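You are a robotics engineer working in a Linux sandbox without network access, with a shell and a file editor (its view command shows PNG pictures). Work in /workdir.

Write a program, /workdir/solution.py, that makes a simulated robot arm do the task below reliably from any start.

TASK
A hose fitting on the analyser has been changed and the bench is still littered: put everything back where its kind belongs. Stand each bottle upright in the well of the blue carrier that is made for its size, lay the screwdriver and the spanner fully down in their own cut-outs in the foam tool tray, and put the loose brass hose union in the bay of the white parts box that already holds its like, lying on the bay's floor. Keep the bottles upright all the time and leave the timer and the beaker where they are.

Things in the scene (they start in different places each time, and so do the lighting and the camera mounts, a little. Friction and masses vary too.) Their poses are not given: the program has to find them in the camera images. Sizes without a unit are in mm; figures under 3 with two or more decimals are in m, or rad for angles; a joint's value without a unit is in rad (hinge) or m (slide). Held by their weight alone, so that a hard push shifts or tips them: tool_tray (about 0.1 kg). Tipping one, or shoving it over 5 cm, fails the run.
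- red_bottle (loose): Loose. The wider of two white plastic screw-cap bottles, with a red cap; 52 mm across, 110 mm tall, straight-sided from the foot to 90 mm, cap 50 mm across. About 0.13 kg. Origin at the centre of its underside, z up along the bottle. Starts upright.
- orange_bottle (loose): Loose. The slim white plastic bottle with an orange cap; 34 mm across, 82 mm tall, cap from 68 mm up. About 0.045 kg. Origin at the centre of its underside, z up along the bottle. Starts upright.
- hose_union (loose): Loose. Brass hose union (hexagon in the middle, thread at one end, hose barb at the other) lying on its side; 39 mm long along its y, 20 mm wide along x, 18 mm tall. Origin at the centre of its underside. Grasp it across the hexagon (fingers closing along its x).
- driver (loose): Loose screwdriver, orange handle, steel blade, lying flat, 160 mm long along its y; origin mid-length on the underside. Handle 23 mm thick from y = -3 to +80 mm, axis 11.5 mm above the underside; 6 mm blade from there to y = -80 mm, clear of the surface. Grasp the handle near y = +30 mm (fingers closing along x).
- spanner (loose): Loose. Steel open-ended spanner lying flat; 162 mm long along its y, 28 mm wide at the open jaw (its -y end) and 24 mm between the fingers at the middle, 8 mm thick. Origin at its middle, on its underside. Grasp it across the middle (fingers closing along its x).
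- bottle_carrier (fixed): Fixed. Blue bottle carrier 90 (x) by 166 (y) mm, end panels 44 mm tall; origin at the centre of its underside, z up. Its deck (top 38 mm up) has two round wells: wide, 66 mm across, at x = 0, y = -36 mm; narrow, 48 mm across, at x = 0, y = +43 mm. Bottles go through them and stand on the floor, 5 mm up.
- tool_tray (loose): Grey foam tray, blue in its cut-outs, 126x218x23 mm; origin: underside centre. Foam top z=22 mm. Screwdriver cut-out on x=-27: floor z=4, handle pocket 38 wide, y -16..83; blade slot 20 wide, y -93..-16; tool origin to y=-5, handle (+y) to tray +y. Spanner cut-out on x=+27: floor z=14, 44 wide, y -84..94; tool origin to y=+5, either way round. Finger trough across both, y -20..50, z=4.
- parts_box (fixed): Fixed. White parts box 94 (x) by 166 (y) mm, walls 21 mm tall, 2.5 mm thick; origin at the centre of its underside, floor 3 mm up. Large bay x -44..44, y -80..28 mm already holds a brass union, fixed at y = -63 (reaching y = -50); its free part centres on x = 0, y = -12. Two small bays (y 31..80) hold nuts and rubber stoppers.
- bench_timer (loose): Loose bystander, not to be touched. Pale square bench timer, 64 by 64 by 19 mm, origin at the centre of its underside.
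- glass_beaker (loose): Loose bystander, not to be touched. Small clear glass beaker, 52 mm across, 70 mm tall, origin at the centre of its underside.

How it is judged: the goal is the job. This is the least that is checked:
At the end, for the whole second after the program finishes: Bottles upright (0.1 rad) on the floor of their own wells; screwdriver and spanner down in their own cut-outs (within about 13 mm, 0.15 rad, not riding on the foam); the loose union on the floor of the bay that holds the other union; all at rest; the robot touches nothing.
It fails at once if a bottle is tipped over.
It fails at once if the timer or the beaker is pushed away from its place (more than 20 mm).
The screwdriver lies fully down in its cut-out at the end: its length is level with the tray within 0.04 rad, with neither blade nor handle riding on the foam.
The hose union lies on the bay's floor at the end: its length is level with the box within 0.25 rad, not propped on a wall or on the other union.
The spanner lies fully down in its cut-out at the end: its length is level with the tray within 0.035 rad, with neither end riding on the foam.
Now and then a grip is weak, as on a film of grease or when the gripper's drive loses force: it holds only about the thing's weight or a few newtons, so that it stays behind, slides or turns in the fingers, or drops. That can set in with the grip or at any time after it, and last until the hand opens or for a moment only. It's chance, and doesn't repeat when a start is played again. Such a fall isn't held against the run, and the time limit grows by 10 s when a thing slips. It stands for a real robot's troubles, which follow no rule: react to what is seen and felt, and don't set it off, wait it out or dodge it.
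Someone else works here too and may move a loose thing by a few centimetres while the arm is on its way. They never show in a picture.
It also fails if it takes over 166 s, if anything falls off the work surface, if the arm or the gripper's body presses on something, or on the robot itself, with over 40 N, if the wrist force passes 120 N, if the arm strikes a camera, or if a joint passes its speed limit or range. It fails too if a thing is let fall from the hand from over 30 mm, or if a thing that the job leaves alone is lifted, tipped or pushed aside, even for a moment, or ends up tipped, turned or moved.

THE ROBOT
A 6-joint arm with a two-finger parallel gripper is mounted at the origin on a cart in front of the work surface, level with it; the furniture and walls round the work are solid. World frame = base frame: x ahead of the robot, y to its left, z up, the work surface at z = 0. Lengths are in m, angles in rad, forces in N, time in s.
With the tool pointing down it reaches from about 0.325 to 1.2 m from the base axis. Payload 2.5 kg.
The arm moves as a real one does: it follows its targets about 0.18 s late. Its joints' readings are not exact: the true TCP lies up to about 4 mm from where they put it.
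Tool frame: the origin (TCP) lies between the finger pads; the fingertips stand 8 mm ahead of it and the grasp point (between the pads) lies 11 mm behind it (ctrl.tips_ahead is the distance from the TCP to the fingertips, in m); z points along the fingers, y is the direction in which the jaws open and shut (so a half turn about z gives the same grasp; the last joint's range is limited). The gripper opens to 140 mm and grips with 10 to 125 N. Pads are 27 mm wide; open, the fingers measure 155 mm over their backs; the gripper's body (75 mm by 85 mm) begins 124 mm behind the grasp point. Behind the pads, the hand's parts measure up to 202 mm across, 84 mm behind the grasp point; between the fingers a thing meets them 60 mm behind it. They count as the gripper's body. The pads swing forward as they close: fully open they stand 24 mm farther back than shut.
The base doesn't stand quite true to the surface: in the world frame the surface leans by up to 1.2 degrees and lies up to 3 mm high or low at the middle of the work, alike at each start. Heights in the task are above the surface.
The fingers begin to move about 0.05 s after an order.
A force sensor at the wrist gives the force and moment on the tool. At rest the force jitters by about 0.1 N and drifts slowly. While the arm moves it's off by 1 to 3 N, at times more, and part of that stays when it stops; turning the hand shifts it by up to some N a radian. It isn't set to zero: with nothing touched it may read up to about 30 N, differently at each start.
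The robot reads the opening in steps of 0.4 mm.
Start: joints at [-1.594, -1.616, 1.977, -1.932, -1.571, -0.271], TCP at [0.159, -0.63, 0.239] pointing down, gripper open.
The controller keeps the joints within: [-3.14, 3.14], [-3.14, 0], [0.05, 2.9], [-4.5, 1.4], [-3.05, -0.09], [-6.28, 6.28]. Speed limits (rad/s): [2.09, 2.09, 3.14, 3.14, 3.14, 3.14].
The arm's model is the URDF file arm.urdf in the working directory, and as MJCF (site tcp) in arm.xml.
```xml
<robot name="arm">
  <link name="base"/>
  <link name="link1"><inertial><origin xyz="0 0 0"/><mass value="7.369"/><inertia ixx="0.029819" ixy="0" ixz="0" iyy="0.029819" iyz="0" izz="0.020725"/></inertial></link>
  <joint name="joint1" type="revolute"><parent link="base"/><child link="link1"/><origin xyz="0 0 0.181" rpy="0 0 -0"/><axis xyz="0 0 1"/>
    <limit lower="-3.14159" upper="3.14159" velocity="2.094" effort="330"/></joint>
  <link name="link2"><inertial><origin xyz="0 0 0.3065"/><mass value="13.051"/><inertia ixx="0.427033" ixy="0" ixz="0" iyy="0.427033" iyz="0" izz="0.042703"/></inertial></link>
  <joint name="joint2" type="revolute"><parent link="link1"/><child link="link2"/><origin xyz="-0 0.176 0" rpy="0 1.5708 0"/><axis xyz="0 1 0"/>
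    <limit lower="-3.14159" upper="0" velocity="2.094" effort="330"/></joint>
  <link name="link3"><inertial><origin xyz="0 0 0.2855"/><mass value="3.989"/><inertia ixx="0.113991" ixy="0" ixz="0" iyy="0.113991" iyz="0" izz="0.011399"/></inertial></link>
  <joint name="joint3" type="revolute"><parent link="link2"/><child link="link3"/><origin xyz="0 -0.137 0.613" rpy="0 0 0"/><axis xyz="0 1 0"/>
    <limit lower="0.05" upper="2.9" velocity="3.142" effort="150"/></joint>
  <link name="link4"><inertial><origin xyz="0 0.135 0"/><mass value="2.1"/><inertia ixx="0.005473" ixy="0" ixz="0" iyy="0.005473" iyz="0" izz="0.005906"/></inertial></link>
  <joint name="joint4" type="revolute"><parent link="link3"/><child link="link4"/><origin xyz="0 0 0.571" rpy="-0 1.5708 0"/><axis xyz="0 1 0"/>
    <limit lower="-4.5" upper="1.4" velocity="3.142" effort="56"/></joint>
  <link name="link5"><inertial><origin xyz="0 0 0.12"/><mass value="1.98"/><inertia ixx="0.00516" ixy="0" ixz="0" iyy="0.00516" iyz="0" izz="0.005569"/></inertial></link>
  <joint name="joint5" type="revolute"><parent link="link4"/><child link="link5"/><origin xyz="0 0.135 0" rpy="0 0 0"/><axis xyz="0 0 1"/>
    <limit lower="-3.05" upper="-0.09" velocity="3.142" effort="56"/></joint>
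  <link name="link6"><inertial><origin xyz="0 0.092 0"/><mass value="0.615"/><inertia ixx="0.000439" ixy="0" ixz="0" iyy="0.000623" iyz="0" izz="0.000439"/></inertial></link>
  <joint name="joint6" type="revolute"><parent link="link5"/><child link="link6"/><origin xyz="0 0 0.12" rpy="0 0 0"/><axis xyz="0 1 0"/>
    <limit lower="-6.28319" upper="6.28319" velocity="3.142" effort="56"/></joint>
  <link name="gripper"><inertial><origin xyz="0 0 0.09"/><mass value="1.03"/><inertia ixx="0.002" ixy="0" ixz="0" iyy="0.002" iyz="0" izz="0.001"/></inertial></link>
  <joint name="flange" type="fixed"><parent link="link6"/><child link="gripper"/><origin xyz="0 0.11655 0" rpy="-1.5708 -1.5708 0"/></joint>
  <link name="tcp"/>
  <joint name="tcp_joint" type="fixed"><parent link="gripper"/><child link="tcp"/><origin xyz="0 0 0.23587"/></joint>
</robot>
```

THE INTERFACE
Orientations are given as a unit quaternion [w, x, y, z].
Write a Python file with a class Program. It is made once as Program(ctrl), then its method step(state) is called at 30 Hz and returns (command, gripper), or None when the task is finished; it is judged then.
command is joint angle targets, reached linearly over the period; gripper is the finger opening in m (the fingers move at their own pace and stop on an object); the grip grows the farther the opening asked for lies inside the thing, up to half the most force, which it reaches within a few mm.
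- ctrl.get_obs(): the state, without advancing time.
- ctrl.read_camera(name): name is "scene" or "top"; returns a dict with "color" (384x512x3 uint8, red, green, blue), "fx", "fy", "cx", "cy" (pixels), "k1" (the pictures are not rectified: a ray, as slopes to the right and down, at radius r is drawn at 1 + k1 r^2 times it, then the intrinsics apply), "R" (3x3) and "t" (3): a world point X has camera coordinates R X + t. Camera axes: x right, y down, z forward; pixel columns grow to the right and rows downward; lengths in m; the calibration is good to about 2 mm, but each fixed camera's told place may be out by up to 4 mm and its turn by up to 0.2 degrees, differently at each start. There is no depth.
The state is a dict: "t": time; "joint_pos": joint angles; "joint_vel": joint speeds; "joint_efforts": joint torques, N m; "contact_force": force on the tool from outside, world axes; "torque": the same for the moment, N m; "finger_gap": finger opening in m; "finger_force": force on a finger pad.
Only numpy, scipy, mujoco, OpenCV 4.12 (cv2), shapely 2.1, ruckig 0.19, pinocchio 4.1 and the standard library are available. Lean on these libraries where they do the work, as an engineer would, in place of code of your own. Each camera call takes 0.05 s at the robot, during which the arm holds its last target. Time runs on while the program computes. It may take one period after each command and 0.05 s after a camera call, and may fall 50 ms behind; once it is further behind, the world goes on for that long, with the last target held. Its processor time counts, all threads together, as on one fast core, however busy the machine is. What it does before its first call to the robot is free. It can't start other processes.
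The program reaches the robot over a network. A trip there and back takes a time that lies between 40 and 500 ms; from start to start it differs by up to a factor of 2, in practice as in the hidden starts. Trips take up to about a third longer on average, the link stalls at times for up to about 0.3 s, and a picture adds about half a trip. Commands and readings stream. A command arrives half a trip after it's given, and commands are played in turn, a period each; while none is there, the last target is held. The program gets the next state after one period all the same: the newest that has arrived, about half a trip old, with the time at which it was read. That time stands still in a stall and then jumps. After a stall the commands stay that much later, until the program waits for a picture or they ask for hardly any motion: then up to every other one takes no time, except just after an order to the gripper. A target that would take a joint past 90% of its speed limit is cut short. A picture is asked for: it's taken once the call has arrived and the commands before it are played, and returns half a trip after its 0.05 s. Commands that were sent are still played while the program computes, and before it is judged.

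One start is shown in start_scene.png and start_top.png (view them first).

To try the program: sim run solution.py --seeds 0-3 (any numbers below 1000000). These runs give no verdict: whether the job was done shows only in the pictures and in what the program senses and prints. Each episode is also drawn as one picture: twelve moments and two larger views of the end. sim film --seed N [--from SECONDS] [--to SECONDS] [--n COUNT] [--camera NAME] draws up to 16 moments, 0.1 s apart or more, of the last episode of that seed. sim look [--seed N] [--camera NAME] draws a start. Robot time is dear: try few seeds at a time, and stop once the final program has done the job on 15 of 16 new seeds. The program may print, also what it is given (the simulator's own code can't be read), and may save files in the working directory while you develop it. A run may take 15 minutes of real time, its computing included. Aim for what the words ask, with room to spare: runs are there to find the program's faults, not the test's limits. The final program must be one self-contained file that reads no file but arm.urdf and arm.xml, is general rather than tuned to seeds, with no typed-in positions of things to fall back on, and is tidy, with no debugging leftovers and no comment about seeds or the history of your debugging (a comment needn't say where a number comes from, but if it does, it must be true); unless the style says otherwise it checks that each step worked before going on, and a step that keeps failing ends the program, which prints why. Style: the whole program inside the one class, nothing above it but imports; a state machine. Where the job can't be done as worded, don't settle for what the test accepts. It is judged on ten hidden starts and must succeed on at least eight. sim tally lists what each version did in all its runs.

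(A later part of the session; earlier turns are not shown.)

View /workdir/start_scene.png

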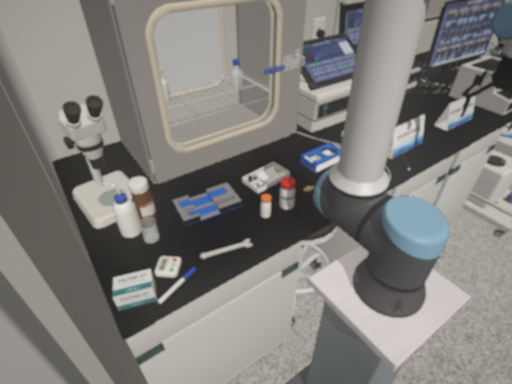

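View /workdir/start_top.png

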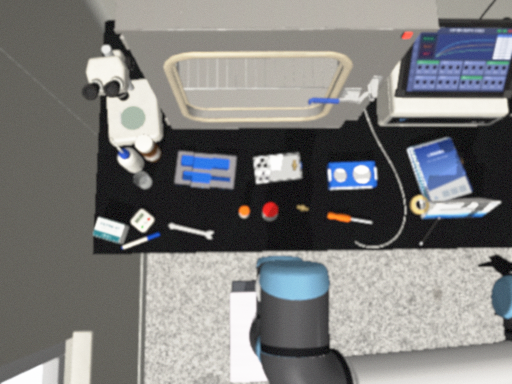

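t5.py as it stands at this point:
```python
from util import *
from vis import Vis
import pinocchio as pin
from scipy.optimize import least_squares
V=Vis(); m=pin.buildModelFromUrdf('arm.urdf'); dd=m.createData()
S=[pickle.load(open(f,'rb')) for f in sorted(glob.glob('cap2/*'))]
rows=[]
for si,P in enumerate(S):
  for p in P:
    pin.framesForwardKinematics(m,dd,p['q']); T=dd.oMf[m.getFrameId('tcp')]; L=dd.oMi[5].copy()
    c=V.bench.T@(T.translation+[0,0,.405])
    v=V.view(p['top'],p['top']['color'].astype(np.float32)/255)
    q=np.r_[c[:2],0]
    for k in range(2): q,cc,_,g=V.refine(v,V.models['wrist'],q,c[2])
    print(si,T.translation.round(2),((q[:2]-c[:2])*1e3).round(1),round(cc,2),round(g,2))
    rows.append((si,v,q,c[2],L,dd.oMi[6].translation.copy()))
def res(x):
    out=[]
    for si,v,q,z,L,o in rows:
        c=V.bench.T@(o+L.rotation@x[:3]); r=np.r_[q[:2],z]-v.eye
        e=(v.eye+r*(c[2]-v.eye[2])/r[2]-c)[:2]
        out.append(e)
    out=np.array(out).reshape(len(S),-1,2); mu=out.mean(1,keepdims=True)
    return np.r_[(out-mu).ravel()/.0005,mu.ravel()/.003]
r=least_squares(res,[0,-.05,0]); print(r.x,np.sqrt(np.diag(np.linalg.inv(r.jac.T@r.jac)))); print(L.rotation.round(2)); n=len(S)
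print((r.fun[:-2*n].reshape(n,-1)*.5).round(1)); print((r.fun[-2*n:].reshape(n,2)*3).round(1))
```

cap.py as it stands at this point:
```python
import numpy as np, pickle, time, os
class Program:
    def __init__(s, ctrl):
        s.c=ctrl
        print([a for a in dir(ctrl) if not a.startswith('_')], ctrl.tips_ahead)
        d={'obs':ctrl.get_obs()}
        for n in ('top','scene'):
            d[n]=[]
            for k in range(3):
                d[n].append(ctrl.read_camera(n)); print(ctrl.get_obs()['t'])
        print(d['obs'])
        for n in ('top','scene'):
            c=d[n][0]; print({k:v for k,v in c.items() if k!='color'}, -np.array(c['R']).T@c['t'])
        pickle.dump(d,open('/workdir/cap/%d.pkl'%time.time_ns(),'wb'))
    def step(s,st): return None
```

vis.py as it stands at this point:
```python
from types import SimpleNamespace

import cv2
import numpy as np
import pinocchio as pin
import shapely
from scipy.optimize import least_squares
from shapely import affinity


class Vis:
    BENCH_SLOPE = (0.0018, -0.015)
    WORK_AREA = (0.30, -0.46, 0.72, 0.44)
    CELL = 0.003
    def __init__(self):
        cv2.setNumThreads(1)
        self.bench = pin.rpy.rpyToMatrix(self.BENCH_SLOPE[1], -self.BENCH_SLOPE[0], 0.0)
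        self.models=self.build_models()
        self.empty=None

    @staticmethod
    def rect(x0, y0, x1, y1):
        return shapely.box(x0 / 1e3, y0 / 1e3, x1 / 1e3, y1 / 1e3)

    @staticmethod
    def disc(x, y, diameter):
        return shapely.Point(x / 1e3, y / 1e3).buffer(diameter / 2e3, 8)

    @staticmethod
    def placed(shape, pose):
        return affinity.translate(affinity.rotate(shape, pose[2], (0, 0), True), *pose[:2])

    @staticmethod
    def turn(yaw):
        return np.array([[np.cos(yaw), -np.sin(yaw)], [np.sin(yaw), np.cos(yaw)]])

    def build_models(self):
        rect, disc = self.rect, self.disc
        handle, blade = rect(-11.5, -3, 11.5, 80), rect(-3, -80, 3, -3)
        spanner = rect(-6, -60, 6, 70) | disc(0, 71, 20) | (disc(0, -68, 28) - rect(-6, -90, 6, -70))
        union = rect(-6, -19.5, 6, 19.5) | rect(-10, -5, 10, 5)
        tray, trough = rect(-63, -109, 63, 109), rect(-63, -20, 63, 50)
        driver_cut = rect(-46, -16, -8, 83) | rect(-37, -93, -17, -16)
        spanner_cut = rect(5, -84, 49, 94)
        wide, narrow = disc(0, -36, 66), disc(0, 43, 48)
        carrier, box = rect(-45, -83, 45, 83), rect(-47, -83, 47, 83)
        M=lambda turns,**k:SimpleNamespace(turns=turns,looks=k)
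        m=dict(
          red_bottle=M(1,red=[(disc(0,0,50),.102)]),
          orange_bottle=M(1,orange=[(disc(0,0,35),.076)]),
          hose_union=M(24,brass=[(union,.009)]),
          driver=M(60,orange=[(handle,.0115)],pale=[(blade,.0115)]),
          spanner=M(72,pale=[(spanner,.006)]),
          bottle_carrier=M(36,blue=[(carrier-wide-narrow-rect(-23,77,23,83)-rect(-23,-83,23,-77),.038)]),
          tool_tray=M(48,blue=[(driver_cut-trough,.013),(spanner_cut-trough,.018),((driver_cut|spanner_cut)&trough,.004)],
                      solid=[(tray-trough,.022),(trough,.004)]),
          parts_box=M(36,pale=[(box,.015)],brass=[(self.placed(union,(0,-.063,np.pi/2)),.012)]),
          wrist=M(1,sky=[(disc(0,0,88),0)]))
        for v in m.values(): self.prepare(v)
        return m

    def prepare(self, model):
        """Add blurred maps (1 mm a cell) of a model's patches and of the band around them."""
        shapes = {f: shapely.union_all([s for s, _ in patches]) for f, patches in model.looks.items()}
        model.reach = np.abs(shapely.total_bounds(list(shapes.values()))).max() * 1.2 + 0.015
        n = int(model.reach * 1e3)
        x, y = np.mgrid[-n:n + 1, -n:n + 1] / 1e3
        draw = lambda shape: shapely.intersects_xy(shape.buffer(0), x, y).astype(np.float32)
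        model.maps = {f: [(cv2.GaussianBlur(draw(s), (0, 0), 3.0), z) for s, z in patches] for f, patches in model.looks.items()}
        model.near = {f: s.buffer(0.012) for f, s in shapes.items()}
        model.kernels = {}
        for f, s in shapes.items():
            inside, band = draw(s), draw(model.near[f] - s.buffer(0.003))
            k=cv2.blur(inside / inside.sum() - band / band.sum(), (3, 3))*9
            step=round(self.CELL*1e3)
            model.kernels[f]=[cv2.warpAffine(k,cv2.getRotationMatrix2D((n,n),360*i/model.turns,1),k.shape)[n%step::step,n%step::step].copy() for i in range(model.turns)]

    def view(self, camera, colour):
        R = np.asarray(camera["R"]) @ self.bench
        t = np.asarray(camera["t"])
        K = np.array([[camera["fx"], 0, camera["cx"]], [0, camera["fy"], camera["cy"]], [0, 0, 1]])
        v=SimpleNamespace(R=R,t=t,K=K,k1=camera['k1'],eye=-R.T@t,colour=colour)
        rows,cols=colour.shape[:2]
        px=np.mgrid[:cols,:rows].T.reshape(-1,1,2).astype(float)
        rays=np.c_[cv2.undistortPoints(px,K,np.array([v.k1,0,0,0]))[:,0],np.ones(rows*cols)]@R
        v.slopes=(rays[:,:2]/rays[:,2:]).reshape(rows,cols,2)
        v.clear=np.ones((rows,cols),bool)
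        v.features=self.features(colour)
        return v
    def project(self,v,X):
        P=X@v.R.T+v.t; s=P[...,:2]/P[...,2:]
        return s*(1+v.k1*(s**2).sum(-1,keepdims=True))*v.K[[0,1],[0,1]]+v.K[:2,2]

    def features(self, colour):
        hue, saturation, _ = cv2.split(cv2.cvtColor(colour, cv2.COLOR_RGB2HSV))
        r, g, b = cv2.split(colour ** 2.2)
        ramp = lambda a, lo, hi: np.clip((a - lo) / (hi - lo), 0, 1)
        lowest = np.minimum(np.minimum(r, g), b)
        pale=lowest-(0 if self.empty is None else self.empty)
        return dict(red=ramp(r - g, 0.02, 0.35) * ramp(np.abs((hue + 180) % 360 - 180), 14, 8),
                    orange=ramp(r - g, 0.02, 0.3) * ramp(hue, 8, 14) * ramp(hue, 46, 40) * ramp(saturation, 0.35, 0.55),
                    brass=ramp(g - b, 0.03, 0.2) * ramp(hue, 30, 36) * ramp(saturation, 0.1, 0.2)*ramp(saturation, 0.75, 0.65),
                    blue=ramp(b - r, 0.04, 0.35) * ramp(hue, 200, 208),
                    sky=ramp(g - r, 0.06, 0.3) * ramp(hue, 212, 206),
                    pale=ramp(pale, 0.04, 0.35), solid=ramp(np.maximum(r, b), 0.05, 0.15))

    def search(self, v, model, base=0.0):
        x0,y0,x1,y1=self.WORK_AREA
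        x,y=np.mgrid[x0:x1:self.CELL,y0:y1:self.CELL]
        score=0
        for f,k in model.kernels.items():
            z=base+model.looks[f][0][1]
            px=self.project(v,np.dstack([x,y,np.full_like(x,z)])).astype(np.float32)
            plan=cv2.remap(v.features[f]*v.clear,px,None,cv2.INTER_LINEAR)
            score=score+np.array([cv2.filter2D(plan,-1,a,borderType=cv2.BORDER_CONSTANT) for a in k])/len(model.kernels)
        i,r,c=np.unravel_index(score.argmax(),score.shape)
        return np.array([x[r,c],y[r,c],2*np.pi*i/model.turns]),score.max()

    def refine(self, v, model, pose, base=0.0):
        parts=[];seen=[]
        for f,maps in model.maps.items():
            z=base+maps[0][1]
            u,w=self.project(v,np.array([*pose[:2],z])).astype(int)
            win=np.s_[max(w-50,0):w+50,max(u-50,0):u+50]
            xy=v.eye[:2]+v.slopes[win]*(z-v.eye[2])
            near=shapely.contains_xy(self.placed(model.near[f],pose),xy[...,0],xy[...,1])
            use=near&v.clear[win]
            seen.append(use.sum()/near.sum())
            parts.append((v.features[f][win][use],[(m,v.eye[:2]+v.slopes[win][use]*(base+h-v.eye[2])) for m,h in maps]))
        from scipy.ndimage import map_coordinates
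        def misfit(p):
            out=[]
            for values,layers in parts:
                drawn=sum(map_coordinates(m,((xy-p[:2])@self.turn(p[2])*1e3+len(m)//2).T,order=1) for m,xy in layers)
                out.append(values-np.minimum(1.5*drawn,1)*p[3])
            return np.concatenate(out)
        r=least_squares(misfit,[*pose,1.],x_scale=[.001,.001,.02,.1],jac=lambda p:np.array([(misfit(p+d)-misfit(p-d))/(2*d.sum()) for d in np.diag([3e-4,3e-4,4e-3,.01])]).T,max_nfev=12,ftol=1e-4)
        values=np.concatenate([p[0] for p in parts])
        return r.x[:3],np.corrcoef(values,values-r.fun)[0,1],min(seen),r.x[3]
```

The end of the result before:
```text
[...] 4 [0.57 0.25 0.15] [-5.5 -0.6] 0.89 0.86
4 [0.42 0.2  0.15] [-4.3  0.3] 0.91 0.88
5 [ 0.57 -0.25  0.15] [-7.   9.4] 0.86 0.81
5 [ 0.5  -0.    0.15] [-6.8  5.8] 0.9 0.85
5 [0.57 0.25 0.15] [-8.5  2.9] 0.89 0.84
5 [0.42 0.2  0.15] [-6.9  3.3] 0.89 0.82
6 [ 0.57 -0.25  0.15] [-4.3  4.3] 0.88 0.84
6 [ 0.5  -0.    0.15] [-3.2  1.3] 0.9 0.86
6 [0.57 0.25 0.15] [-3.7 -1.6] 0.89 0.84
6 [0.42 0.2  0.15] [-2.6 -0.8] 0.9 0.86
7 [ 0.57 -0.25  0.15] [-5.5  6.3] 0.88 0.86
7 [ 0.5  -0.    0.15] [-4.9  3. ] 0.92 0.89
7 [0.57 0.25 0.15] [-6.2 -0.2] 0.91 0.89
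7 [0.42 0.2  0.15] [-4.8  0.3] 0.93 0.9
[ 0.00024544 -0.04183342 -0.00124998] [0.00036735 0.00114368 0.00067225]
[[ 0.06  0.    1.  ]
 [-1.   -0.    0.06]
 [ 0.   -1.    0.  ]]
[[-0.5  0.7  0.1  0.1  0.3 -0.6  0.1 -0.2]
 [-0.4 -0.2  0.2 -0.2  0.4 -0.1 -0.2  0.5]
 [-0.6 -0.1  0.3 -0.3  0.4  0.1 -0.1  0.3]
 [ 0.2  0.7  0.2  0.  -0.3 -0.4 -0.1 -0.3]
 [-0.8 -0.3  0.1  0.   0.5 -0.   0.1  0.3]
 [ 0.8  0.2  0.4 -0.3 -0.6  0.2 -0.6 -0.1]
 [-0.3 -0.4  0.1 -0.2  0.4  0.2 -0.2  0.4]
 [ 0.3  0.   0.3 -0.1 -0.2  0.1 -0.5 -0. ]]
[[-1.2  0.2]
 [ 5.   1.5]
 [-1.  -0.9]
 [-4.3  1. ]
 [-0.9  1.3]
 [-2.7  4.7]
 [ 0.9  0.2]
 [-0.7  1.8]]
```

```bash
cd /workdir; sed -i 's/disc(0,0,88)/disc(0,0,78)/' vis.py; python3 t5.py | tail -26 | head -8
cat > solution.py <<'E'
from types import SimpleNamespace

import cv2
import numpy as np
import pinocchio as pin
import ruckig
import shapely
from scipy.ndimage import map_coordinates
from scipy.optimize import least_squares
from shapely import affinity


class Program:
    """Puts two bottles, a hose union, a spanner and a screwdriver back where they belong.

    A state machine. Each state is a generator that yields once per control period and returns
    the next state. The round for one thing is

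        choose -> approach -> grasp -> carry -> lower -> release -> verify -> choose

    A step that goes wrong raises Setback, which leads to `recover` and a fresh look.

    Positions are in the bench frame (z = 0 on the work surface) as the top camera sees it.
    A thing's pose is (x, y, yaw). The hand's pose is (x, y, z, yaw, tilt) of the shut fingertips:
    at yaw 0 the jaws close along x, and tilt leans the wrist toward -y, out of the camera's way.
    """

    class Setback(Exception):
        """A step did not work."""

    PERIOD = 1 / 30
    TIME_LIMIT = 160.0
    MAX_SETBACKS = 5                        # for each thing

    BENCH_SLOPE = (0.0018, -0.015)          # dz/dx and dz/dy in the base frame, measured by touch
    WORK_AREA = (0.28, -0.47, 0.73, 0.45)   # x0, y0, x1, y1 of the part of the bench that is searched
    CELL = 0.003                            # grid of the coarse search
    WRIST_CAP_HEIGHT = 0.402                # of the arm's sky-blue wrist cap over the fingertips
    WRIST_X_MAX = 0.63                      # keeps the wrist clear of the cabinet's door lever
    PARK = (0.44, -0.46, 0.20, 0.0, 0.25)   # leaves the work area in view
    SAFE_Z = 0.15                           # fingertips above everything in the work area

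    BUMP_FORCE = 15.0
    TOUCH_FORCE = 2.5
    SQUEEZE = 0.004                         # how far inside a held thing the opening is set

    def __init__(self, ctrl):
        cv2.setNumThreads(1)
        self.ctrl = ctrl
        self.arm = pin.buildModelFromUrdf("arm.urdf")
        self.arm_data = self.arm.createData()
        self.tcp = self.arm.getFrameId("tcp")
        self.bench = pin.rpy.rpyToMatrix(self.BENCH_SLOPE[1], -self.BENCH_SLOPE[0], 0.0)
        self.build_models()

        self.hand_error = np.zeros(3)       # where the hand is, less where its joints put it
        self.height_known = False
        self.backdrop = None
        self.thing = None                   # the thing being dealt with
        self.grip = None                    # how it sits in the hand, while it is held

        self.obs = ctrl.get_obs()
        self.joints = np.array(self.obs["joint_pos"])
        self.opening = self.obs["finger_gap"]
        self.hand = self.hand_pose(self.joints)
        self.task = self.survey()

    def step(self, state):
        self.obs = state
        while self.task is not None:
            try:
                next(self.task)
                return self.joints, self.opening
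            except StopIteration as finished:
                self.task = finished.value() if finished.value else None
            except self.Setback as setback:
                self.task = self.recover(setback)
        return None

    def report(self, text):
        print(f"{self.obs['t']:6.1f} s  {text}")

    # ------------------------------------------------------------------ states

    def survey(self):
        """Find everything while the arm is still off to the side."""
        yield
        view = self.look()
        for item in self.containers + self.things:
            pose = self.find(view, item)
            if pose is None:
                raise self.Setback(f"cannot find the {item.name}")
            item.pose = item.first_pose = pose
        self.remember_backdrop(view)
        return self.calibrate

    def calibrate(self):
        """Measure the offset between camera and arm on the wrist cap, over the middle of the work."""
        x, y = np.mean([item.pose[:2] for item in self.containers + self.things], axis=0)
        yield from self.move([*self.hand[:2], max(self.hand[2], self.SAFE_Z), 0, 0],
                             [x, y, self.SAFE_Z + 0.03, 0, 0])
        yield from self.settle()
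        self.wrist_cap.pose = np.array([x, y, 0.0])
        pose = self.find(self.look(mask_arm=False), self.wrist_cap, self.hand[2] + self.WRIST_CAP_HEIGHT, 0.02)
        if pose is None:
            raise self.Setback("cannot see the wrist cap")
        self.hand_error[:2] = pose[:2] - (x, y)
        self.hand[:2] = pose[:2]
        self.wrist_cap.done = True
        self.report(f"camera-to-arm offset {np.round(self.hand_error[:2] * 1e3, 1)} mm")
        return self.choose

    def choose(self):
        """Take up the next thing that is not in its place."""
        yield
        waiting = [thing for thing in self.things if not thing.done]
        if not waiting:
            return self.inspect
        if self.obs["t"] > self.TIME_LIMIT - 10:
            self.report(f"giving up: no time left for the {waiting[0].name}")
            return None
        self.thing = waiting[0]
        return self.approach

    def approach(self):
        """Go close to the thing and find it again, since it may have been moved meanwhile."""
        thing = self.thing
        self.opening = thing.opening
        for _ in range(3):
            expected = thing.pose
            view = yield from self.peek(thing.pose, thing.reach)
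            self.locate(view, thing, within=0.08)
            shift = np.linalg.norm(thing.pose[:2] - expected[:2])
            if shift < 0.01:
                return self.grasp
            self.report(f"the {thing.name} has moved by {shift * 1e3:.0f} mm")
        raise self.Setback("it keeps moving")

    def grasp(self):
        thing = self.thing
        x, y = self.to_bench(thing.pose, thing.grasp_at)
        yaw = self.grasp_yaw(thing)
        top = thing.base + thing.height
        above = max(top + 0.012, self.clear_height(shapely.Point(x, y), yaw, skip=thing))
        over = [[x, y, max(above, self.hand[2] - 0.02), yaw, 0]]
        floor = thing.base if thing.upright else self.lowest_rest(thing)
        if thing.upright:
            yield from self.move(*over, [x, y, floor + thing.tips_z, yaw, 0], speed=0.2)
        else:
            shortfall = self.finger_shortfall(thing.opening)
            margin = 0.002 if self.height_known else 0.006
            yield from self.move(*over, [x, y, thing.base - shortfall + margin, yaw, 0], speed=0.2)
            on_bench = thing.base == 0
            touched = yield from self.feel_down(floor - shortfall - (0.007 if on_bench else 0))
            if on_bench and not touched:
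                raise self.Setback("the fingertips did not meet the bench")
            if on_bench:
                self.hand_error[2] -= self.hand[2] + shortfall
                self.hand[2] = -shortfall
                self.height_known = True
            yield from self.move(self.raised(shortfall + thing.tips_z))
        yield from self.settle()
        gap = yield from self.close_on(thing)
        self.grip = SimpleNamespace(gap=gap, yaw=yaw - thing.pose[2], tips_z=self.hand[2] - floor,
                                    slack=thing.base - floor, faint=0)
        return self.carry

    def carry(self):
        """Take the thing over its place. The tray is loose, so it is checked first."""
        thing = self.thing
        if thing.container is self.tray:
            view = yield from self.peek(self.tray.pose, 0.06)
            self.locate_tray(view)
        yield from self.travel(*self.hand_over(self.home(thing)))
        return self.lower

    def lower(self):
        """Lower the thing until it is felt to rest on the floor of its place."""
        thing = self.thing
        early = yield from self.set_down(thing.floor, thing.container.height)
        if early > thing.early_limit:
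            self.count_setback(f"it touched down {early * 1e3:.0f} mm too high")
            return self.put_back
        thing.pose, thing.base, thing.seated = self.home(thing), thing.floor, True
        return self.release

    def put_back(self):
        """Return a thing that does not go in to the bench, to grasp it anew."""
        thing = self.thing
        yield from self.move(self.raised(0.02))
        yield from self.travel(*self.hand_over(thing.first_pose), extra=0.03)
        yield from self.set_down(0.0, 0.05)
        thing.pose, thing.base, thing.seated = thing.first_pose, 0.0, False
        return self.release

    def release(self):
        yield from self.let_go()
        return self.verify

    def verify(self):
        thing = self.thing
        view = yield from self.peek(thing.pose, thing.reach)
        if thing.container is self.tray:
            self.locate_tray(view)
        self.locate(view, thing, within=0.08)
        if thing.done:
            self.report(f"the {thing.name} is in place, {self.describe_fit(thing)}")
        elif thing.seated:
            self.count_setback(f"it is not in place, {self.describe_fit(thing)}")
        return self.choose if thing.setbacks < self.MAX_SETBACKS else self.give_up

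    def inspect(self):
        """Move out of the picture and check on everything."""
        yield from self.move([*self.hand[:2], max(self.hand[2], self.SAFE_Z), *self.hand[3:]], self.PARK)
        yield from self.settle()
        view = self.look()
        self.locate_tray(view)
        for thing in self.things:
            self.locate(view, thing)
        if all(thing.done for thing in self.things):
            self.report("finished: " + "; ".join(f"{t.name} {self.describe_fit(t)}" for t in self.things))
            return None
        return self.choose

    def recover(self, setback):
        """Get free of whatever went wrong, then look again."""
        self.count_setback(setback)
        if (self.thing or self.wrist_cap).setbacks >= self.MAX_SETBACKS:
            return self.give_up
        yield from self.pause(0.3)
        if self.thing is None:
            return self.survey if self.backdrop is None else self.calibrate
        if self.grip is not None:
            return self.put_back
        yield from self.let_go()
        return self.inspect

    def give_up(self):
        yield
        self.report(f"giving up: the step above failed {self.MAX_SETBACKS} times")

    def count_setback(self, reason):
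        subject = self.thing or self.wrist_cap
        subject.setbacks += 1
        self.report(f"{self.thing.name if self.thing else 'start'}: {reason}")

    # ------------------------------------------------------------------ handling

    def close_on(self, thing):
        """Close the fingers, check that they hold the thing, and return the gap."""
        self.opening = max(thing.width - 0.012, 0.0)
        gaps = []
        while len(gaps) < 75:
            yield
            gaps.append(self.obs["finger_gap"])
            stopped = len(gaps) > 8 and np.ptp(gaps[-5:]) < 0.0005
            if stopped and (self.obs["finger_force"] > 1 or gaps[-1] < self.opening + 0.001):
                break
        if abs(gaps[-1] - thing.width) > 0.006:
            raise self.Setback(f"the fingers closed to {gaps[-1] * 1e3:.0f} mm")
        self.opening = gaps[-1] - self.SQUEEZE
        return gaps[-1]

    def watch_grip(self):
        if self.grip is None:
            return
        self.grip.faint = self.grip.faint + 1 if self.obs["finger_force"] < 0.2 else 0
        if self.grip.faint >= 3:
            self.grip = None
            self.thing.seated = False
            raise self.Setback("it slipped from the fingers")

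    def set_down(self, floor, rim):
        """Lower the held thing onto `floor`; return how much sooner than expected it touched."""
        rest = floor + self.grip.tips_z
        yield from self.move(self.at_height(min(self.hand[2], rim + self.grip.tips_z + 0.008)), speed=0.15)
        yield from self.settle()
        try:
            yield from self.move(self.at_height(rest + 0.003), speed=0.04, bump=6.0)
        except self.Setback:
            if self.grip is None:
                raise
        yield from self.feel_down(rest - 0.004 - self.grip.slack)
        return self.hand[2] - rest

    def let_go(self):
        """Open just enough to free the thing and rise straight off it."""
        thing, self.grip = self.thing, None
        self.opening = max(thing.width, self.obs["finger_gap"]) + thing.release_by
        for _ in range(45):
            yield
            if self.obs["finger_gap"] > self.opening - 0.002:
                break
        else:
            raise self.Setback("the fingers do not open")
        yield from self.move(self.at_height(max(self.hand[2], thing.base + thing.height + 0.025)), speed=0.15)

    def peek(self, pose, reach):
        """Lean the hand aside, close to a spot, so that the top camera sees it; return the view."""
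        sight_line = np.arctan2(pose[1] - self.eye[1], self.eye[2])
        tilt = np.clip(0.5 + sight_line, 0.2, 0.65)
        yaw = np.round(self.hand[3] / np.pi) * np.pi if self.grip else 0.0
        if self.grip:
            yaw = self.hand_over(self.home(self.thing))[1]
        spot = np.array([min(pose[0], self.WRIST_X_MAX - 0.04), pose[1] - 0.03 - reach / 2])
        yield from self.travel(spot, yaw, tilt)
        yield from self.settle(0.002)
        return self.look()

    # ------------------------------------------------------------------ planning

    def home(self, thing):
        return np.array([*self.to_bench(thing.container.pose, thing.home_at), thing.container.pose[2]])

    def hand_over(self, pose):
        """Position and yaw of the hand that bring the held thing to `pose`."""
        yaw = pose[2] + (0.0 if self.thing.upright else self.grip.yaw)
        return self.to_bench(pose, self.thing.grasp_at), self.wrap(yaw, self.thing.symmetry)

    def grasp_yaw(self, thing):
        """Across a lying thing; for a bottle, the yaw that best keeps the hand off its neighbours."""
        if not thing.upright:
            return self.wrap(thing.pose[2], np.pi)
        tall = shapely.union_all([shape for shape, top in self.obstacles(thing) if top > thing.tips_z - 0.01])
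        hand = shapely.box(-thing.opening / 2 - 0.025, -0.02, thing.opening / 2 + 0.025, 0.02)
        yaws = self.wrap(thing.container.pose[2], np.pi) + np.array([0, 0.4, -0.4, 0.8, -0.8, 1.2, -1.2, 1.57])
        return max(yaws, key=lambda yaw: min(self.placed(hand, [*thing.pose[:2], yaw]).distance(tall), 0.01))

    def lowest_rest(self, thing):
        """The lowest height that a thing seen lying on a container may really have."""
        if thing.base == 0:
            return 0.0
        return min(thing.base, thing.floor)

    def obstacles(self, skip=None):
        return [(self.placed(item.outline, item.pose), item.base + item.height)
                for item in self.containers + self.things if item is not skip]

    def clear_height(self, path, yaw, tilt=0.0, skip=None):
        """Fingertip height at which the hand and what it holds clear everything along `path`."""
        gap = self.grip.gap if self.grip else self.opening
        lean = 0.08 * np.sin(tilt)
        fingers = self.placed(shapely.box(-gap / 2 - 0.015, -0.015, gap / 2 + 0.015, 0.015), [0, 0, yaw])
        knuckles = self.placed(shapely.box(-gap / 2 - 0.055, -0.04, gap / 2 + 0.055, 0.04), [0, 0, yaw])
        parts = [(fingers, 0.0), (knuckles | affinity.translate(knuckles, 0, -lean), 0.045 - lean / 2)]
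        if self.grip:
            skip = self.thing
            load = affinity.translate(skip.outline, *-np.array(skip.grasp_at))
            dip = (skip.reach + np.linalg.norm(skip.grasp_at)) * np.sin(tilt)
            parts.append((self.placed(load, [0, 0, yaw - self.grip.yaw]), -self.grip.tips_z - dip))
        points = shapely.get_coordinates(path)
        height = 0.03 - min(z for _, z in parts)
        for shape, z in parts:
            copies = [affinity.translate(shape, *point) for point in points]
            swept = shapely.union_all([(a | b).convex_hull for a, b in zip(copies, copies[1:] or copies)])
            height = max([height] + [top + 0.018 - z for other, top in self.obstacles(skip)
                                     if swept.distance(other) < 0.012])
        return height

    def travel(self, goal, yaw, tilt=0.0, extra=0.0):
        """Move to over `goal`. A held thing goes by a low route that avoids the containers."""
        start = self.hand[:2]
        routes = [[start, goal]]
        if self.grip and abs(goal[1] - start[1]) > 0.1:
            routes += [[start, (x, start[1]), (x, goal[1]), goal] for x in np.arange(0.36, 0.53, 0.02)]
            routes.append([start, (start[0], goal[1]), goal])
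        others = [self.placed(c.outline, c.pose).buffer(0.02) for c in self.containers if c is not self.thing.container]

        def height(path):
            yaws = np.linspace(self.hand[3], yaw, 2 + int(abs(yaw - self.hand[3]) / 0.5))
            return max(self.clear_height(path, a, max(tilt, self.hand[4])) for a in yaws)

        def cost(path):
            return path.length + 4 * height(path) + 3 * sum(path.intersection(o).length for o in others)

        path = min((shapely.LineString(route).simplify(0.008) for route in routes), key=cost)
        z = height(path) + extra
        points = shapely.get_coordinates(path)
        shares = np.r_[0, np.cumsum(np.linalg.norm(np.diff(points, axis=0), axis=1) + 1e-9)]
        turn = np.array([yaw, tilt]) - self.hand[3:]
        waypoints = [[*point, z, *self.hand[3:] + turn * share / shares[-1]] for point, share in zip(points, shares)]
        if self.hand[2] > z:
            waypoints = waypoints[1:]
        waypoints.append([*goal, self.clear_height(shapely.Point(goal), yaw, tilt) + extra, yaw, tilt])
        yield from self.move(*waypoints, speed=self.thing.carry_speed if self.grip else 0.45)

    # ------------------------------------------------------------------ motion

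    def raised(self, by):
        return self.at_height(self.hand[2] + by)

    def at_height(self, z):
        return [*self.hand[:2], z, *self.hand[3:]]

    def tick(self):
        yield
        self.watch_grip()

    def pause(self, seconds):
        for _ in range(round(seconds / self.PERIOD)):
            yield from self.tick()

    def settle(self, tolerance=0.0003):
        """Wait until the arm has caught up with its target."""
        for _ in range(60):
            if np.abs(self.obs["joint_pos"] - self.joints).max() < tolerance * 2:
                return
            yield from self.tick()
        raise self.Setback("the arm does not reach its target")

    def move(self, *waypoints, speed=0.45, bump=BUMP_FORCE):
        """Follow straight legs, each begun just before the last one ends; stop at a bump."""
        request = ruckig.InputParameter(5)
        request.synchronization = ruckig.Synchronization.Phase
        request.max_velocity = [speed] * 3 + [1.5, 0.8]
        request.max_acceleration = [1.0] * 3 + [4.0, 2.5]
        request.max_jerk = [8.0] * 3 + [30.0, 20.0]
        origin, legs, end = self.hand.copy(), [], 0.0
        for delta in np.diff([origin, *waypoints], axis=0):
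            if np.abs(delta).max() > 1e-5:
                request.target_position = delta
                leg = ruckig.Trajectory(5)
                ruckig.Ruckig(5).calculate(request, leg)
                begin = max(end - min(0.25, leg.duration), 0.0)
                legs.append((begin, leg))
                end = begin + leg.duration
        unloaded = np.array(self.obs["contact_force"])
        for t in np.arange(self.PERIOD, end + self.PERIOD, self.PERIOD):
            self.aim(origin + np.sum([leg.at_time(np.clip(t - t0, 0, leg.duration))[0] for t0, leg in legs], axis=0))
            yield from self.tick()
            force = np.linalg.norm(self.obs["contact_force"] - unloaded)
            if force > bump:
                self.aim(self.hand_pose(self.obs["joint_pos"], self.hand[3]) + [0, 0, 0.002, 0, 0])
                raise self.Setback(f"bumped into something with {force:.0f} N")

    def feel_down(self, lowest):
        """Creep down until something is touched or `lowest` is reached; return whether it touched.

        The target never leads the measured height by more than a millimetre, which bounds the
        force however late the readings are.
        """
        yield from self.settle()
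        unloaded = self.obs["contact_force"][2]
        while True:
            yield from self.tick()
            z = self.hand_pose(self.obs["joint_pos"])[2]
            touched = self.obs["contact_force"][2] - unloaded > self.TOUCH_FORCE
            if touched or z < lowest + 0.0002:
                self.aim(self.at_height(z))
                return touched
            self.aim(self.at_height(max(self.hand[2] - 0.005 * self.PERIOD, z - 0.001, lowest)))

    def aim(self, hand):
        """Set the joint targets for a pose of the hand."""
        self.hand = np.array(hand, float)
        lean = -max(hand[0] - self.WRIST_X_MAX, 0.0) / 0.3
        down = np.array([[0.0, -1, 0], [-1, 0, 0], [0, 0, -1]])
        rotation = self.bench @ pin.exp3(np.array([hand[4], lean, 0])) @ pin.rpy.rotate("z", hand[3]) @ down
        position = self.bench @ (self.hand[:3] - self.hand_error) - self.ctrl.tips_ahead * rotation[:, 2]
        goal, joints = pin.SE3(rotation, position), self.joints.copy()
        for _ in range(10):
            error = pin.log(self.tcp_frame(joints).actInv(goal)).vector
            if np.linalg.norm(error) < 1e-6:
                break
            joints += np.linalg.solve(pin.computeFrameJacobian(self.arm, self.arm_data, joints, self.tcp), error)
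        if np.any(joints < self.arm.lowerPositionLimit) or np.any(joints > self.arm.upperPositionLimit):
            raise self.Setback("out of the arm's reach")
        self.joints = joints

    def tcp_frame(self, joints):
        pin.framesForwardKinematics(self.arm, self.arm_data, np.asarray(joints))
        return self.arm_data.oMf[self.tcp].copy()

    def hand_pose(self, joints, near_yaw=0.0):
        frame = self.tcp_frame(joints)
        tips = self.bench.T @ frame.act(np.array([0, 0, self.ctrl.tips_ahead])) + self.hand_error
        axes = self.bench.T @ frame.rotation
        tilt = np.arctan2(axes[1, 2], -axes[2, 2])
        jaws = pin.rpy.rotate("x", -tilt) @ -axes[:, 1]
        return np.array([*tips, near_yaw + self.wrap(np.arctan2(jaws[1], jaws[0]) - near_yaw), tilt])

    @staticmethod
    def finger_shortfall(gap):
        """How far the fingertips stand back at an opening: they swing on 100 mm links."""
        return np.sqrt(0.1 ** 2 - 0.005 ** 2) - np.sqrt(0.1 ** 2 - (gap / 2 - 0.005) ** 2)

    # ------------------------------------------------------------------ seeing

    def look(self, mask_arm=True):
        """Take a top picture; return its colour features and the pixels that nothing hides."""
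        camera = self.ctrl.read_camera("top")
        if self.backdrop is None:
            self.learn_camera(camera)
        colour = camera["color"].astype(np.float32) / 255
        hue, saturation, _ = cv2.split(cv2.cvtColor(colour, cv2.COLOR_RGB2HSV))
        r, g, b = cv2.split(colour ** 2.2)

        def ramp(value, zero, one):
            return np.clip((value - zero) / (one - zero), 0, 1)

        white = np.minimum(np.minimum(r, g), b)
        features = dict(
            red=ramp(r - g, 0.02, 0.35) * ramp(np.minimum(hue, 360 - hue), 14, 8),
            orange=ramp(r - g, 0.02, 0.3) * ramp(hue, 8, 14) * ramp(hue, 46, 40) * ramp(saturation, 0.35, 0.55),
            brass=ramp(g - b, 0.03, 0.2) * ramp(hue, 30, 36) * ramp(saturation, 0.1, 0.2)
            * ramp(saturation, 0.75, 0.65),
            blue=ramp(b - r, 0.04, 0.35) * ramp(hue, 200, 208),
            sky=ramp(g - r, 0.06, 0.3) * ramp(hue, 212, 206),
            solid=ramp(np.maximum(r, b), 0.05, 0.15),
            pale=ramp(white, 0.04, 0.35))
        clear = ~self.arm_mask() if mask_arm else np.ones(hue.shape, bool)
        return SimpleNamespace(features=features, white=white, clear=clear)

    def learn_camera(self, camera):
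        self.camera_turn = np.asarray(camera["R"]) @ self.bench
        self.eye = -self.camera_turn.T @ camera["t"]
        self.lens = np.array([[camera["fx"], 0, camera["cx"]], [0, camera["fy"], camera["cy"]], [0, 0, 1]])
        self.k1 = camera["k1"]
        rows, columns = camera["color"].shape[:2]
        pixels = np.mgrid[:columns, :rows].T.reshape(-1, 1, 2).astype(float)
        rays = cv2.undistortPoints(pixels, self.lens, np.array([self.k1, 0, 0, 0]))[:, 0]
        rays = np.c_[rays, np.ones(len(rays))] @ self.camera_turn
        self.slopes = (rays[:, :2] / rays[:, 2:]).reshape(rows, columns, 2)

    def project(self, points):
        seen = (points - self.eye) @ self.camera_turn.T
        rays = seen[..., :2] / seen[..., 2:]
        return rays * (1 + self.k1 * np.sum(rays ** 2, -1, keepdims=True)) * np.diag(self.lens)[:2] + self.lens[:2, 2]

    def ground(self, z, pixels=Ellipsis):
        """Where the rays of `pixels` meet the plane at height z."""
        return self.eye[:2] + self.slopes[pixels] * (z - self.eye[2])

    def silhouette(self, shape, low, high):
        """Mask of the pixels covered by a convex upright prism."""
        outline = shapely.get_coordinates(shape)
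        pixels = self.project(np.vstack([np.c_[outline, np.full(len(outline), z)] for z in (low, high)]))
        mask = np.zeros(self.slopes.shape[:2], np.uint8)
        return cv2.fillConvexPoly(mask, cv2.convexHull(np.round(pixels).astype(np.int32)), 1) > 0

    def arm_mask(self):
        """Pixels hidden by the arm, drawn as capsules, and by what it holds."""
        tcp = self.tcp_frame(self.joints)
        link, half = self.arm_data.oMi, self.obs["finger_gap"] / 2
        capsules = [(link[2], (0, 0, 0), (0, 0, 0.613), 0.075), (link[3], (0, 0, 0), (0, 0, 0.571), 0.055),
                    (link[4], (0, -0.02, 0), (0, 0.135, 0), 0.055), (link[5], (0, 0, -0.02), (0, 0, 0.12), 0.055),
                    (tcp, (0, 0, -0.37), (0, 0, -0.24), 0.052), (tcp, (0, 0, -0.24), (0, 0, -0.13), 0.044)]
        for side in (-1, 1):
            capsules += [(tcp, (0, side * (half + 0.004), -0.005), (0, side * (half + 0.01), -0.06), 0.015),
                         (tcp, (0, side * (half + 0.015), -0.07), (0, side * 0.045, -0.14), 0.022)]
        if self.grip:
            capsules.append((tcp, (-0.1, 0, 0), (0.1, 0, 0), 0.018))
        mask = np.zeros(self.slopes.shape[:2], np.uint8)
        for frame, a, b, radius in capsules:
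            ends = np.array([frame.act(np.array(p, float)) for p in (a, b)]) @ self.bench + self.hand_error
            width = 2 * radius * self.lens[0, 0] / np.min((ends - self.eye) @ self.camera_turn[2])
            cv2.line(mask, *np.round(self.project(ends)).astype(int).tolist(), 1, round(width))
        return mask > 0

    def remember_backdrop(self, view):
        """Keep the picture of the bench without the things, to tell steel from what lies under it."""
        self.backdrop = view.white.copy()
        for thing in self.things:
            self.backdrop[self.cover(thing)] = 0

    def cover(self, item):
        return self.silhouette(self.placed(item.outline, item.pose).buffer(0.008), item.base, item.base + item.height)

    def steel(self, view):
        """What is paler than the backdrop, with the tray redrawn where it now stands."""
        if self.backdrop is None:
            return view.features["pale"]
        tray, backdrop = self.tray, self.backdrop.copy()
        backdrop[self.silhouette(self.placed(tray.outline, tray.first_pose).buffer(0.008), 0, tray.height)] = 0
        pixels = self.cover(tray)
        before = self.to_bench(tray.first_pose, self.to_local(tray.pose, self.ground(0.015, pixels)))
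        source = self.project(np.c_[before, np.full(len(before), 0.015)])
        backdrop[pixels] = map_coordinates(self.backdrop, source.T[::-1], order=1)
        return np.clip((view.white - backdrop - 0.04) / 0.31, 0, 1)

    def layers(self, view, item):
        """The feature pictures for finding an item, and the pixels that may be used."""
        clear = view.clear
        if item.name == "hose union":
            clear = clear & ~self.silhouette(self.placed(self.fixed_union.buffer(0.005), self.box.pose), 0.005, 0.018)
        if item is self.tray and self.backdrop is not None:
            for thing in self.things:
                if not (self.grip and thing is self.thing):
                    clear = clear & ~self.cover(thing)
        return {name: self.steel(view) if name == "steel" else view.features[name] for name in item.patches}, clear

    def find(self, view, item, base=0.0, within=None):
        """The item's pose, searched for `within` of its last one or everywhere; None if not seen."""
        pictures, clear = self.layers(view, item)
        area = self.WORK_AREA
        if within:
            area = shapely.Point(item.pose[:2]).buffer(within + item.reach + 0.02).bounds
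        x, y = np.mgrid[area[0]:area[2]:self.CELL, area[1]:area[3]:self.CELL]
        scores = 0
        for name, kernels in item.kernels.items():
            pixels = self.project(np.dstack([x, y, np.full_like(x, base + item.patches[name][0][1])]))
            plan = cv2.remap(pictures[name] * clear, pixels.astype(np.float32), None, cv2.INTER_LINEAR)
            scores = scores + np.array([cv2.filter2D(plan, -1, k, borderType=cv2.BORDER_CONSTANT) for k in kernels])
        turn, row, column = np.unravel_index(scores.argmax(), scores.shape)
        pose = np.array([x[row, column], y[row, column], self.wrap(2 * np.pi * turn / len(scores))])
        return self.refine(pictures, clear, item, pose, base)

    def refine(self, pictures, clear, item, pose, base):
        """Fit the item's blurred patches to the pixels around `pose`; None if they match poorly."""
        column, row = self.project(np.array([*pose[:2], base])).astype(int)
        window = np.s_[max(row - 55, 0):row + 55, max(column - 55, 0):column + 55]
        values, samples, visible = [], [], 1.0
        for name, maps in item.maps.items():
            points = self.ground(base + maps[0][1], window)
            near = shapely.contains_xy(self.placed(item.surroundings[name], pose), *points.transpose(2, 0, 1))
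            used = near & clear[window]
            visible = min(visible, used.sum() / max(near.sum(), 1))
            values.append(pictures[name][window][used])
            samples.append([(blurred, self.ground(base + z, window)[used]) for blurred, z in maps])
        values = np.concatenate(values)
        if visible < 0.3 or values.std() < 0.05:
            return None

        def misfit(p):
            drawn = [sum(map_coordinates(blurred, (self.to_local(p, points) * 1e3 + len(blurred) // 2).T, order=1)
                         for blurred, points in patches) for patches in samples]
            return values - p[3] * np.minimum(1.5 * np.concatenate(drawn), 1)

        def slopes(p):
            steps = np.diag([3e-4, 3e-4, 4e-3, 0.01])
            return np.array([(misfit(p + step) - misfit(p - step)) / (2 * step.sum()) for step in steps]).T

        fit = least_squares(misfit, [*pose, 1.0], slopes, x_scale=[0.001, 0.001, 0.02, 0.1], max_nfev=12, ftol=1e-4)
        explained = 1 - np.mean(fit.fun ** 2) / values.var()
        item.quality = (explained, fit.x[3], visible)
        return fit.x[:3] if explained > item.min_match and fit.x[3] > 0.3 else None

    def locate_tray(self, view):
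        pose = self.find(view, self.tray, within=0.06)
        if pose is None:
            raise self.Setback("cannot see the tool tray")
        shift = np.linalg.norm(pose[:2] - self.tray.pose[:2])
        if shift > 0.004:
            self.report(f"the tool tray has moved by {shift * 1e3:.0f} mm")
        self.tray.pose = pose

    def locate(self, view, thing, within=None):
        """Update a thing's pose, the height it rests at, and whether it is in its place."""
        thing.done = False
        pose, base = self.find(view, thing, thing.floor, within), thing.floor
        if pose is not None and not self.fits(thing, pose):
            core = self.placed(thing.outline, pose).buffer(-0.003)
            base = max([0.0] + [self.rest_height(c, core) for c in self.containers])
            pose = self.refine(*self.layers(view, thing), thing, pose, base)
        elif pose is not None:
            thing.done = thing.seated or not thing.upright
        if pose is None:
            raise self.Setback(f"cannot see the {thing.name}" + (" standing upright" if thing.upright else ""))
        thing.pose, thing.base = pose, base

    def rest_height(self, container, shape):
        outline = self.placed(container.outline, container.pose)
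        if container is self.box and outline.contains(shape):
            return 0.003
        return container.height if outline.intersects(shape) else 0.0

    def fits(self, thing, pose):
        return self.placed(thing.room, thing.container.pose).contains(self.placed(thing.outline, pose))

    def describe_fit(self, thing):
        x, y = self.to_local(self.home(thing), thing.pose[:2]) * 1e3
        yaw = 0.0 if thing.upright else self.wrap(thing.pose[2] - thing.container.pose[2], thing.symmetry)
        return f"off by ({x:.1f}, {y:.1f}) mm, {yaw:.2f} rad"

    # ------------------------------------------------------------------ models

    def build_models(self):
        """Shapes from the task's dimensions. A patch is a flat shape of one colour at a height."""
        def rect(*corners):
            return shapely.box(*np.array(corners) / 1e3)

        def disc(x, y, diameter):
            return shapely.Point(x / 1e3, y / 1e3).buffer(diameter / 2e3, 8)

        handle, blade = rect(-11.5, -3, 11.5, 80), rect(-3, -80, 3, -3)
        spanner = rect(-6, -60, 6, 70) | disc(0, 71, 20) | (disc(0, -68, 28) - rect(-6, -90, 6, -70))
        union = rect(-6, -19.5, 6, 19.5) | rect(-10, -5, 10, 5)
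        tray, trough = rect(-63, -109, 63, 109), rect(-63, -20, 63, 50)
        driver_cut, spanner_cut = rect(-46, -16, -8, 83) | rect(-37, -93, -17, -16), rect(5, -84, 49, 94)
        carrier, box = rect(-45, -83, 45, 83), rect(-47, -83, 47, 83)
        wide_well, narrow_well = disc(0, -36, 66), disc(0, 43, 48)
        deck = carrier - wide_well - narrow_well - rect(-23, 77, 23, 83) - rect(-23, -83, 23, -77)
        self.fixed_union = self.placed(union, (0, -0.063, np.pi / 2))

        self.wrist_cap = self.model("wrist cap", disc(0, 0, 78), 0.0, 1, dict(sky=[(disc(0, 0, 78), 0.0)]))
        self.carrier = self.model("bottle carrier", carrier, 0.044, 36, dict(blue=[(deck, 0.038)]))
        self.box = self.model("parts box", box, 0.021, 36,
                              dict(pale=[(box, 0.015)], brass=[(self.fixed_union, 0.012)]))
        self.tray = self.model("tool tray", tray, 0.022, 48, dict(
            blue=[(driver_cut - trough, 0.013), (spanner_cut - trough, 0.018),
                  ((driver_cut | spanner_cut) & trough, 0.004)],
            solid=[(tray - trough, 0.022), (trough, 0.004)]))
        self.containers = [self.carrier, self.box, self.tray]

        # room: where the outline must be seen; tips_z: fingertips over the underside when held;
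        # early_limit: the most it may touch down above the floor and still be in its place.
        bottle = dict(upright=True, container=self.carrier, floor=0.005, grasp_at=(0, 0), symmetry=np.pi,
                      release_by=0.03, early_limit=0.024, carry_speed=0.22, min_match=0.8)
        lying = dict(upright=False, tips_z=0.0015, release_by=0.014, carry_speed=0.35)
        self.things = [
            self.model("red bottle", disc(0, 0, 52), 0.110, 1, dict(red=[(disc(0, 0, 50), 0.102)]), **bottle,
                       home_at=(0, -0.036), room=wide_well.buffer(0.0025), width=0.052, opening=0.11, tips_z=0.05),
            self.model("orange bottle", disc(0, 0, 34), 0.082, 1, dict(orange=[(disc(0, 0, 35), 0.076)]), **bottle,
                       home_at=(0, 0.043), room=narrow_well.buffer(0.0025), width=0.034, opening=0.095, tips_z=0.043),
            self.model("hose union", union, 0.018, 24, dict(brass=[(union, 0.009)]), **lying,
                       container=self.box, home_at=(0, -0.012), floor=0.003, room=rect(-44, -51, 44, 28),
                       grasp_at=(0, 0), symmetry=np.pi, width=0.019, opening=0.055, early_limit=0.008),
            self.model("spanner", spanner, 0.008, 72, dict(steel=[(spanner, 0.006)]), **lying,
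                       container=self.tray, home_at=(0.027, 0.005), floor=0.014, room=spanner_cut.buffer(-0.001),
                       grasp_at=(0, 0), symmetry=np.pi, width=0.014, opening=0.055, early_limit=0.005),
            self.model("screwdriver", handle | blade, 0.023, 60,
                       dict(orange=[(handle, 0.0115)], steel=[(blade, 0.0115)]), **lying,
                       container=self.tray, home_at=(-0.027, -0.005), floor=0.004, room=driver_cut.buffer(-0.001),
                       grasp_at=(0, 0.03), symmetry=2 * np.pi, width=0.023, opening=0.06, early_limit=0.006)]

    def model(self, name, outline, height, turns, patches, min_match=0.6, **handling):
        """An item with its blurred maps (1 mm a cell) and its search kernels at `turns` yaws."""
        item = SimpleNamespace(name=name, outline=outline, height=height, patches=patches, min_match=min_match,
                               reach=np.abs(outline.bounds).max(), pose=None, base=0.0, done=False, seated=False,
                               setbacks=0, maps={}, kernels={}, surroundings={}, **handling)
        n, cell = int(item.reach * 1200) + 15, round(self.CELL * 1e3)
        x, y = np.mgrid[-n:n + 1, -n:n + 1] / 1e3

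        def draw(shape):
            return shapely.intersects_xy(shape.buffer(0), x, y).astype(np.float32)

        for feature, parts in patches.items():
            whole = shapely.union_all([shape for shape, _ in parts])
            item.surroundings[feature] = whole.buffer(0.012)
            item.maps[feature] = [(cv2.GaussianBlur(draw(shape), (0, 0), 3.0), z) for shape, z in parts]
            inside, band = draw(whole), draw(item.surroundings[feature] - whole.buffer(0.003))
            kernel = cv2.blur(inside / inside.sum() - band / band.sum(), (cell, cell))
            rotations = [cv2.getRotationMatrix2D((n, n), 360 * i / turns, 1) for i in range(turns)]
            item.kernels[feature] = [cv2.warpAffine(kernel, m, kernel.shape)[n % cell::cell, n % cell::cell].copy()
                                     for m in rotations]
        return item

    @staticmethod
    def wrap(angle, period=2 * np.pi):
        return (angle + period / 2) % period - period / 2

    @staticmethod
    def placed(shape, pose):
        return affinity.translate(affinity.rotate(shape, pose[2], (0, 0), use_radians=True), *pose[:2])

    @staticmethod
    def to_bench(pose, points):
        return np.asarray(points) @ pin.rpy.rotate("z", float(pose[2]))[:2, :2].T + pose[:2]

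    @staticmethod
    def to_local(pose, points):
        return (points - pose[:2]) @ pin.rpy.rotate("z", float(pose[2]))[:2, :2]
E
cat > dev.py <<'E'
import pickle,time,os
exec(open('/workdir/solution.py').read().replace('class Program:','class Base:'))
class Program(Base):
    def __init__(s,ctrl):
        s.log=[];s.pics=[];s.last=None
        class C:
            tips_ahead=ctrl.tips_ahead
            get_obs=staticmethod(ctrl.get_obs)
            def read_camera(_,n):
                c=ctrl.read_camera(n); s.pics.append(dict(cam=c,t=s.obs['t'],q=s.joints.copy(),state=s.task.__name__)); return c
        super().__init__(C()); s.id=time.time_ns()%10**9; print('log',s.id)
    def look(s,**k):
        v=super().look(**k); s.pics[-1]['clear']=v.clear; return v
    def refine(s,pictures,clear,item,pose,base):
        item.quality=None
        r=super().refine(pictures,clear,item,pose,base); s.pics[-1].setdefault('fits',[]).append((item.name,r,base,item.quality)); return r
    def save(s): pickle.dump(dict(log=s.log,pics=s.pics),open('/workdir/logs/%d.pkl'%s.id,'wb'))
    def step(s,st):
        t0=time.process_time()
        r=super().step(st)
        n=s.task.__name__ if s.task else None
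        s.log.append(dict(st,cmd=s.hand.copy(),meas=s.hand_pose(st['joint_pos']),op=s.opening,state=n,thing=s.thing and s.thing.name,held=s.grip is not None,err=s.hand_error.copy(),cpu=time.process_time()-t0))
        if n!=s.last and n in (None,'verify','recover','put_back','carry'): s.save()
        s.last=n
        return r
E
cat > an.py <<'E'
import pickle,sys,numpy as np,itertools,cv2
np.set_printoptions(suppress=True,linewidth=200,precision=4)
d=pickle.load(open('logs/%s.pkl'%sys.argv[1],'rb')); L=d['log']
if len(sys.argv)>3:
    for l in L:
        if float(sys.argv[2])<=l['t']<=float(sys.argv[3]): print('%.2f %-8s'%(l['t'],l['state']),(l['meas']*1e3).round(1),'cz %.1f op %.1f gap %.1f ff %.1f'%(l['cmd'][2]*1e3,l['op']*1e3,l['finger_gap']*1e3,l['finger_force']),l['contact_force'].round(1),l['torque'].round(2))
    sys.exit()
for k,g in itertools.groupby(L,lambda l:(l['state'],l['thing'])):
    g=list(g); F=np.array([l['contact_force'] for l in g]); ff=[l['finger_force'] for l in g]
    print('%6.1f'%g[0]['t'],k,'dF %.1f'%np.linalg.norm(F-F[0],axis=1).max(),'ff %.1f..%.1f'%(min(ff),max(ff)),'gap %.1f'%(g[-1]['finger_gap']*1e3),'end',g[-1]['meas'],'zmax %.3f'%max(l['meas'][2] for l in g),'ez %.1f'%(g[-1]['err'][2]*1e3),'cpu %.2f'%max(l['cpu'] for l in g))
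ims=[]
for p in d['pics']:
    print('%.1f'%p['t'],p['state'],'; '.join('%s %s %s'%(n,r,None if q is None else np.round(q,2)) for n,r,b,q in p.get('fits',[])))
    im=cv2.resize(p['cam']['color'][120:260,140:420],None,fx=1.75,fy=1.75,interpolation=cv2.INTER_CUBIC)
    m=cv2.resize(p['clear'][120:260,140:420].astype(np.uint8),im.shape[1::-1],interpolation=cv2.INTER_NEAREST)
    cv2.drawContours(im,cv2.findContours(1-m,cv2.RETR_LIST,cv2.CHAIN_APPROX_NONE)[0],-1,(0,255,0),1)
    cv2.putText(im,'%.1f %s'%(p['t'],p['state']),(5,15),0,.5,(255,255,0)); ims.append(im)
ims+=[ims[0]*0]*(-len(ims)%4)
cv2.imwrite('a.png',np.vstack([np.hstack(ims[i:i+4]) for i in range(0,len(ims),4)])[...,::-1])
E
mkdir -p logs; time sim run dev.py --seeds 0
```

```text
6 [0.57 0.25 0.15] [-3.2 -1.2] 0.99 1.0
6 [0.42 0.2  0.15] [-2.7 -0.3] 0.99 1.01
7 [ 0.57 -0.25  0.15] [-5.2  5.7] 0.98 1.02
7 [ 0.5  -0.    0.15] [-4.8  2.8] 0.97 1.03
7 [0.57 0.25 0.15] [-5.6  0. ] 0.97 1.03
7 [0.42 0.2  0.15] [-4.4  0.7] 0.96 1.04
[ 0.00040518 -0.04478938 -0.00179596] [0.00036722 0.00114023 0.00067166]
[[ 0.06  0.    1.  ]
seed 0: ran (72.73 s, 4.66 s of it while the program computed)
  peaks (forces smoothed over 0.04 s; joint_speed as a share of its limit): {'wrist_N': 36.28, 'joint_speed': 0.58}
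  printed:
    log 297694327
       4.1 s  camera-to-arm offset [1.5 0.9] mm
      16.1 s  the red bottle is in place, off by (-4.2, 2.5) mm, 0.00 rad
      26.4 s  orange bottle: cannot see the orange bottle standing upright
      29.0 s  orange bottle: cannot see the orange bottle standing upright
      36.2 s  hose union: bumped into something with 18 N
      44.9 s  hose union: bumped into something with 18 N
      53.8 s  hose union: bumped into something with 19 N
      62.5 s  hose union: bumped into something with 19 N
      71.3 s  hose union: bumped into something with 17 N
      71.3 s  giving up: the step above failed 5 times
seed 0 drawn, picture: /workdir/pics/film_19_0.png
1 run

real	1m27.058s
user	0m0.028s
sys	0m0.004s
```

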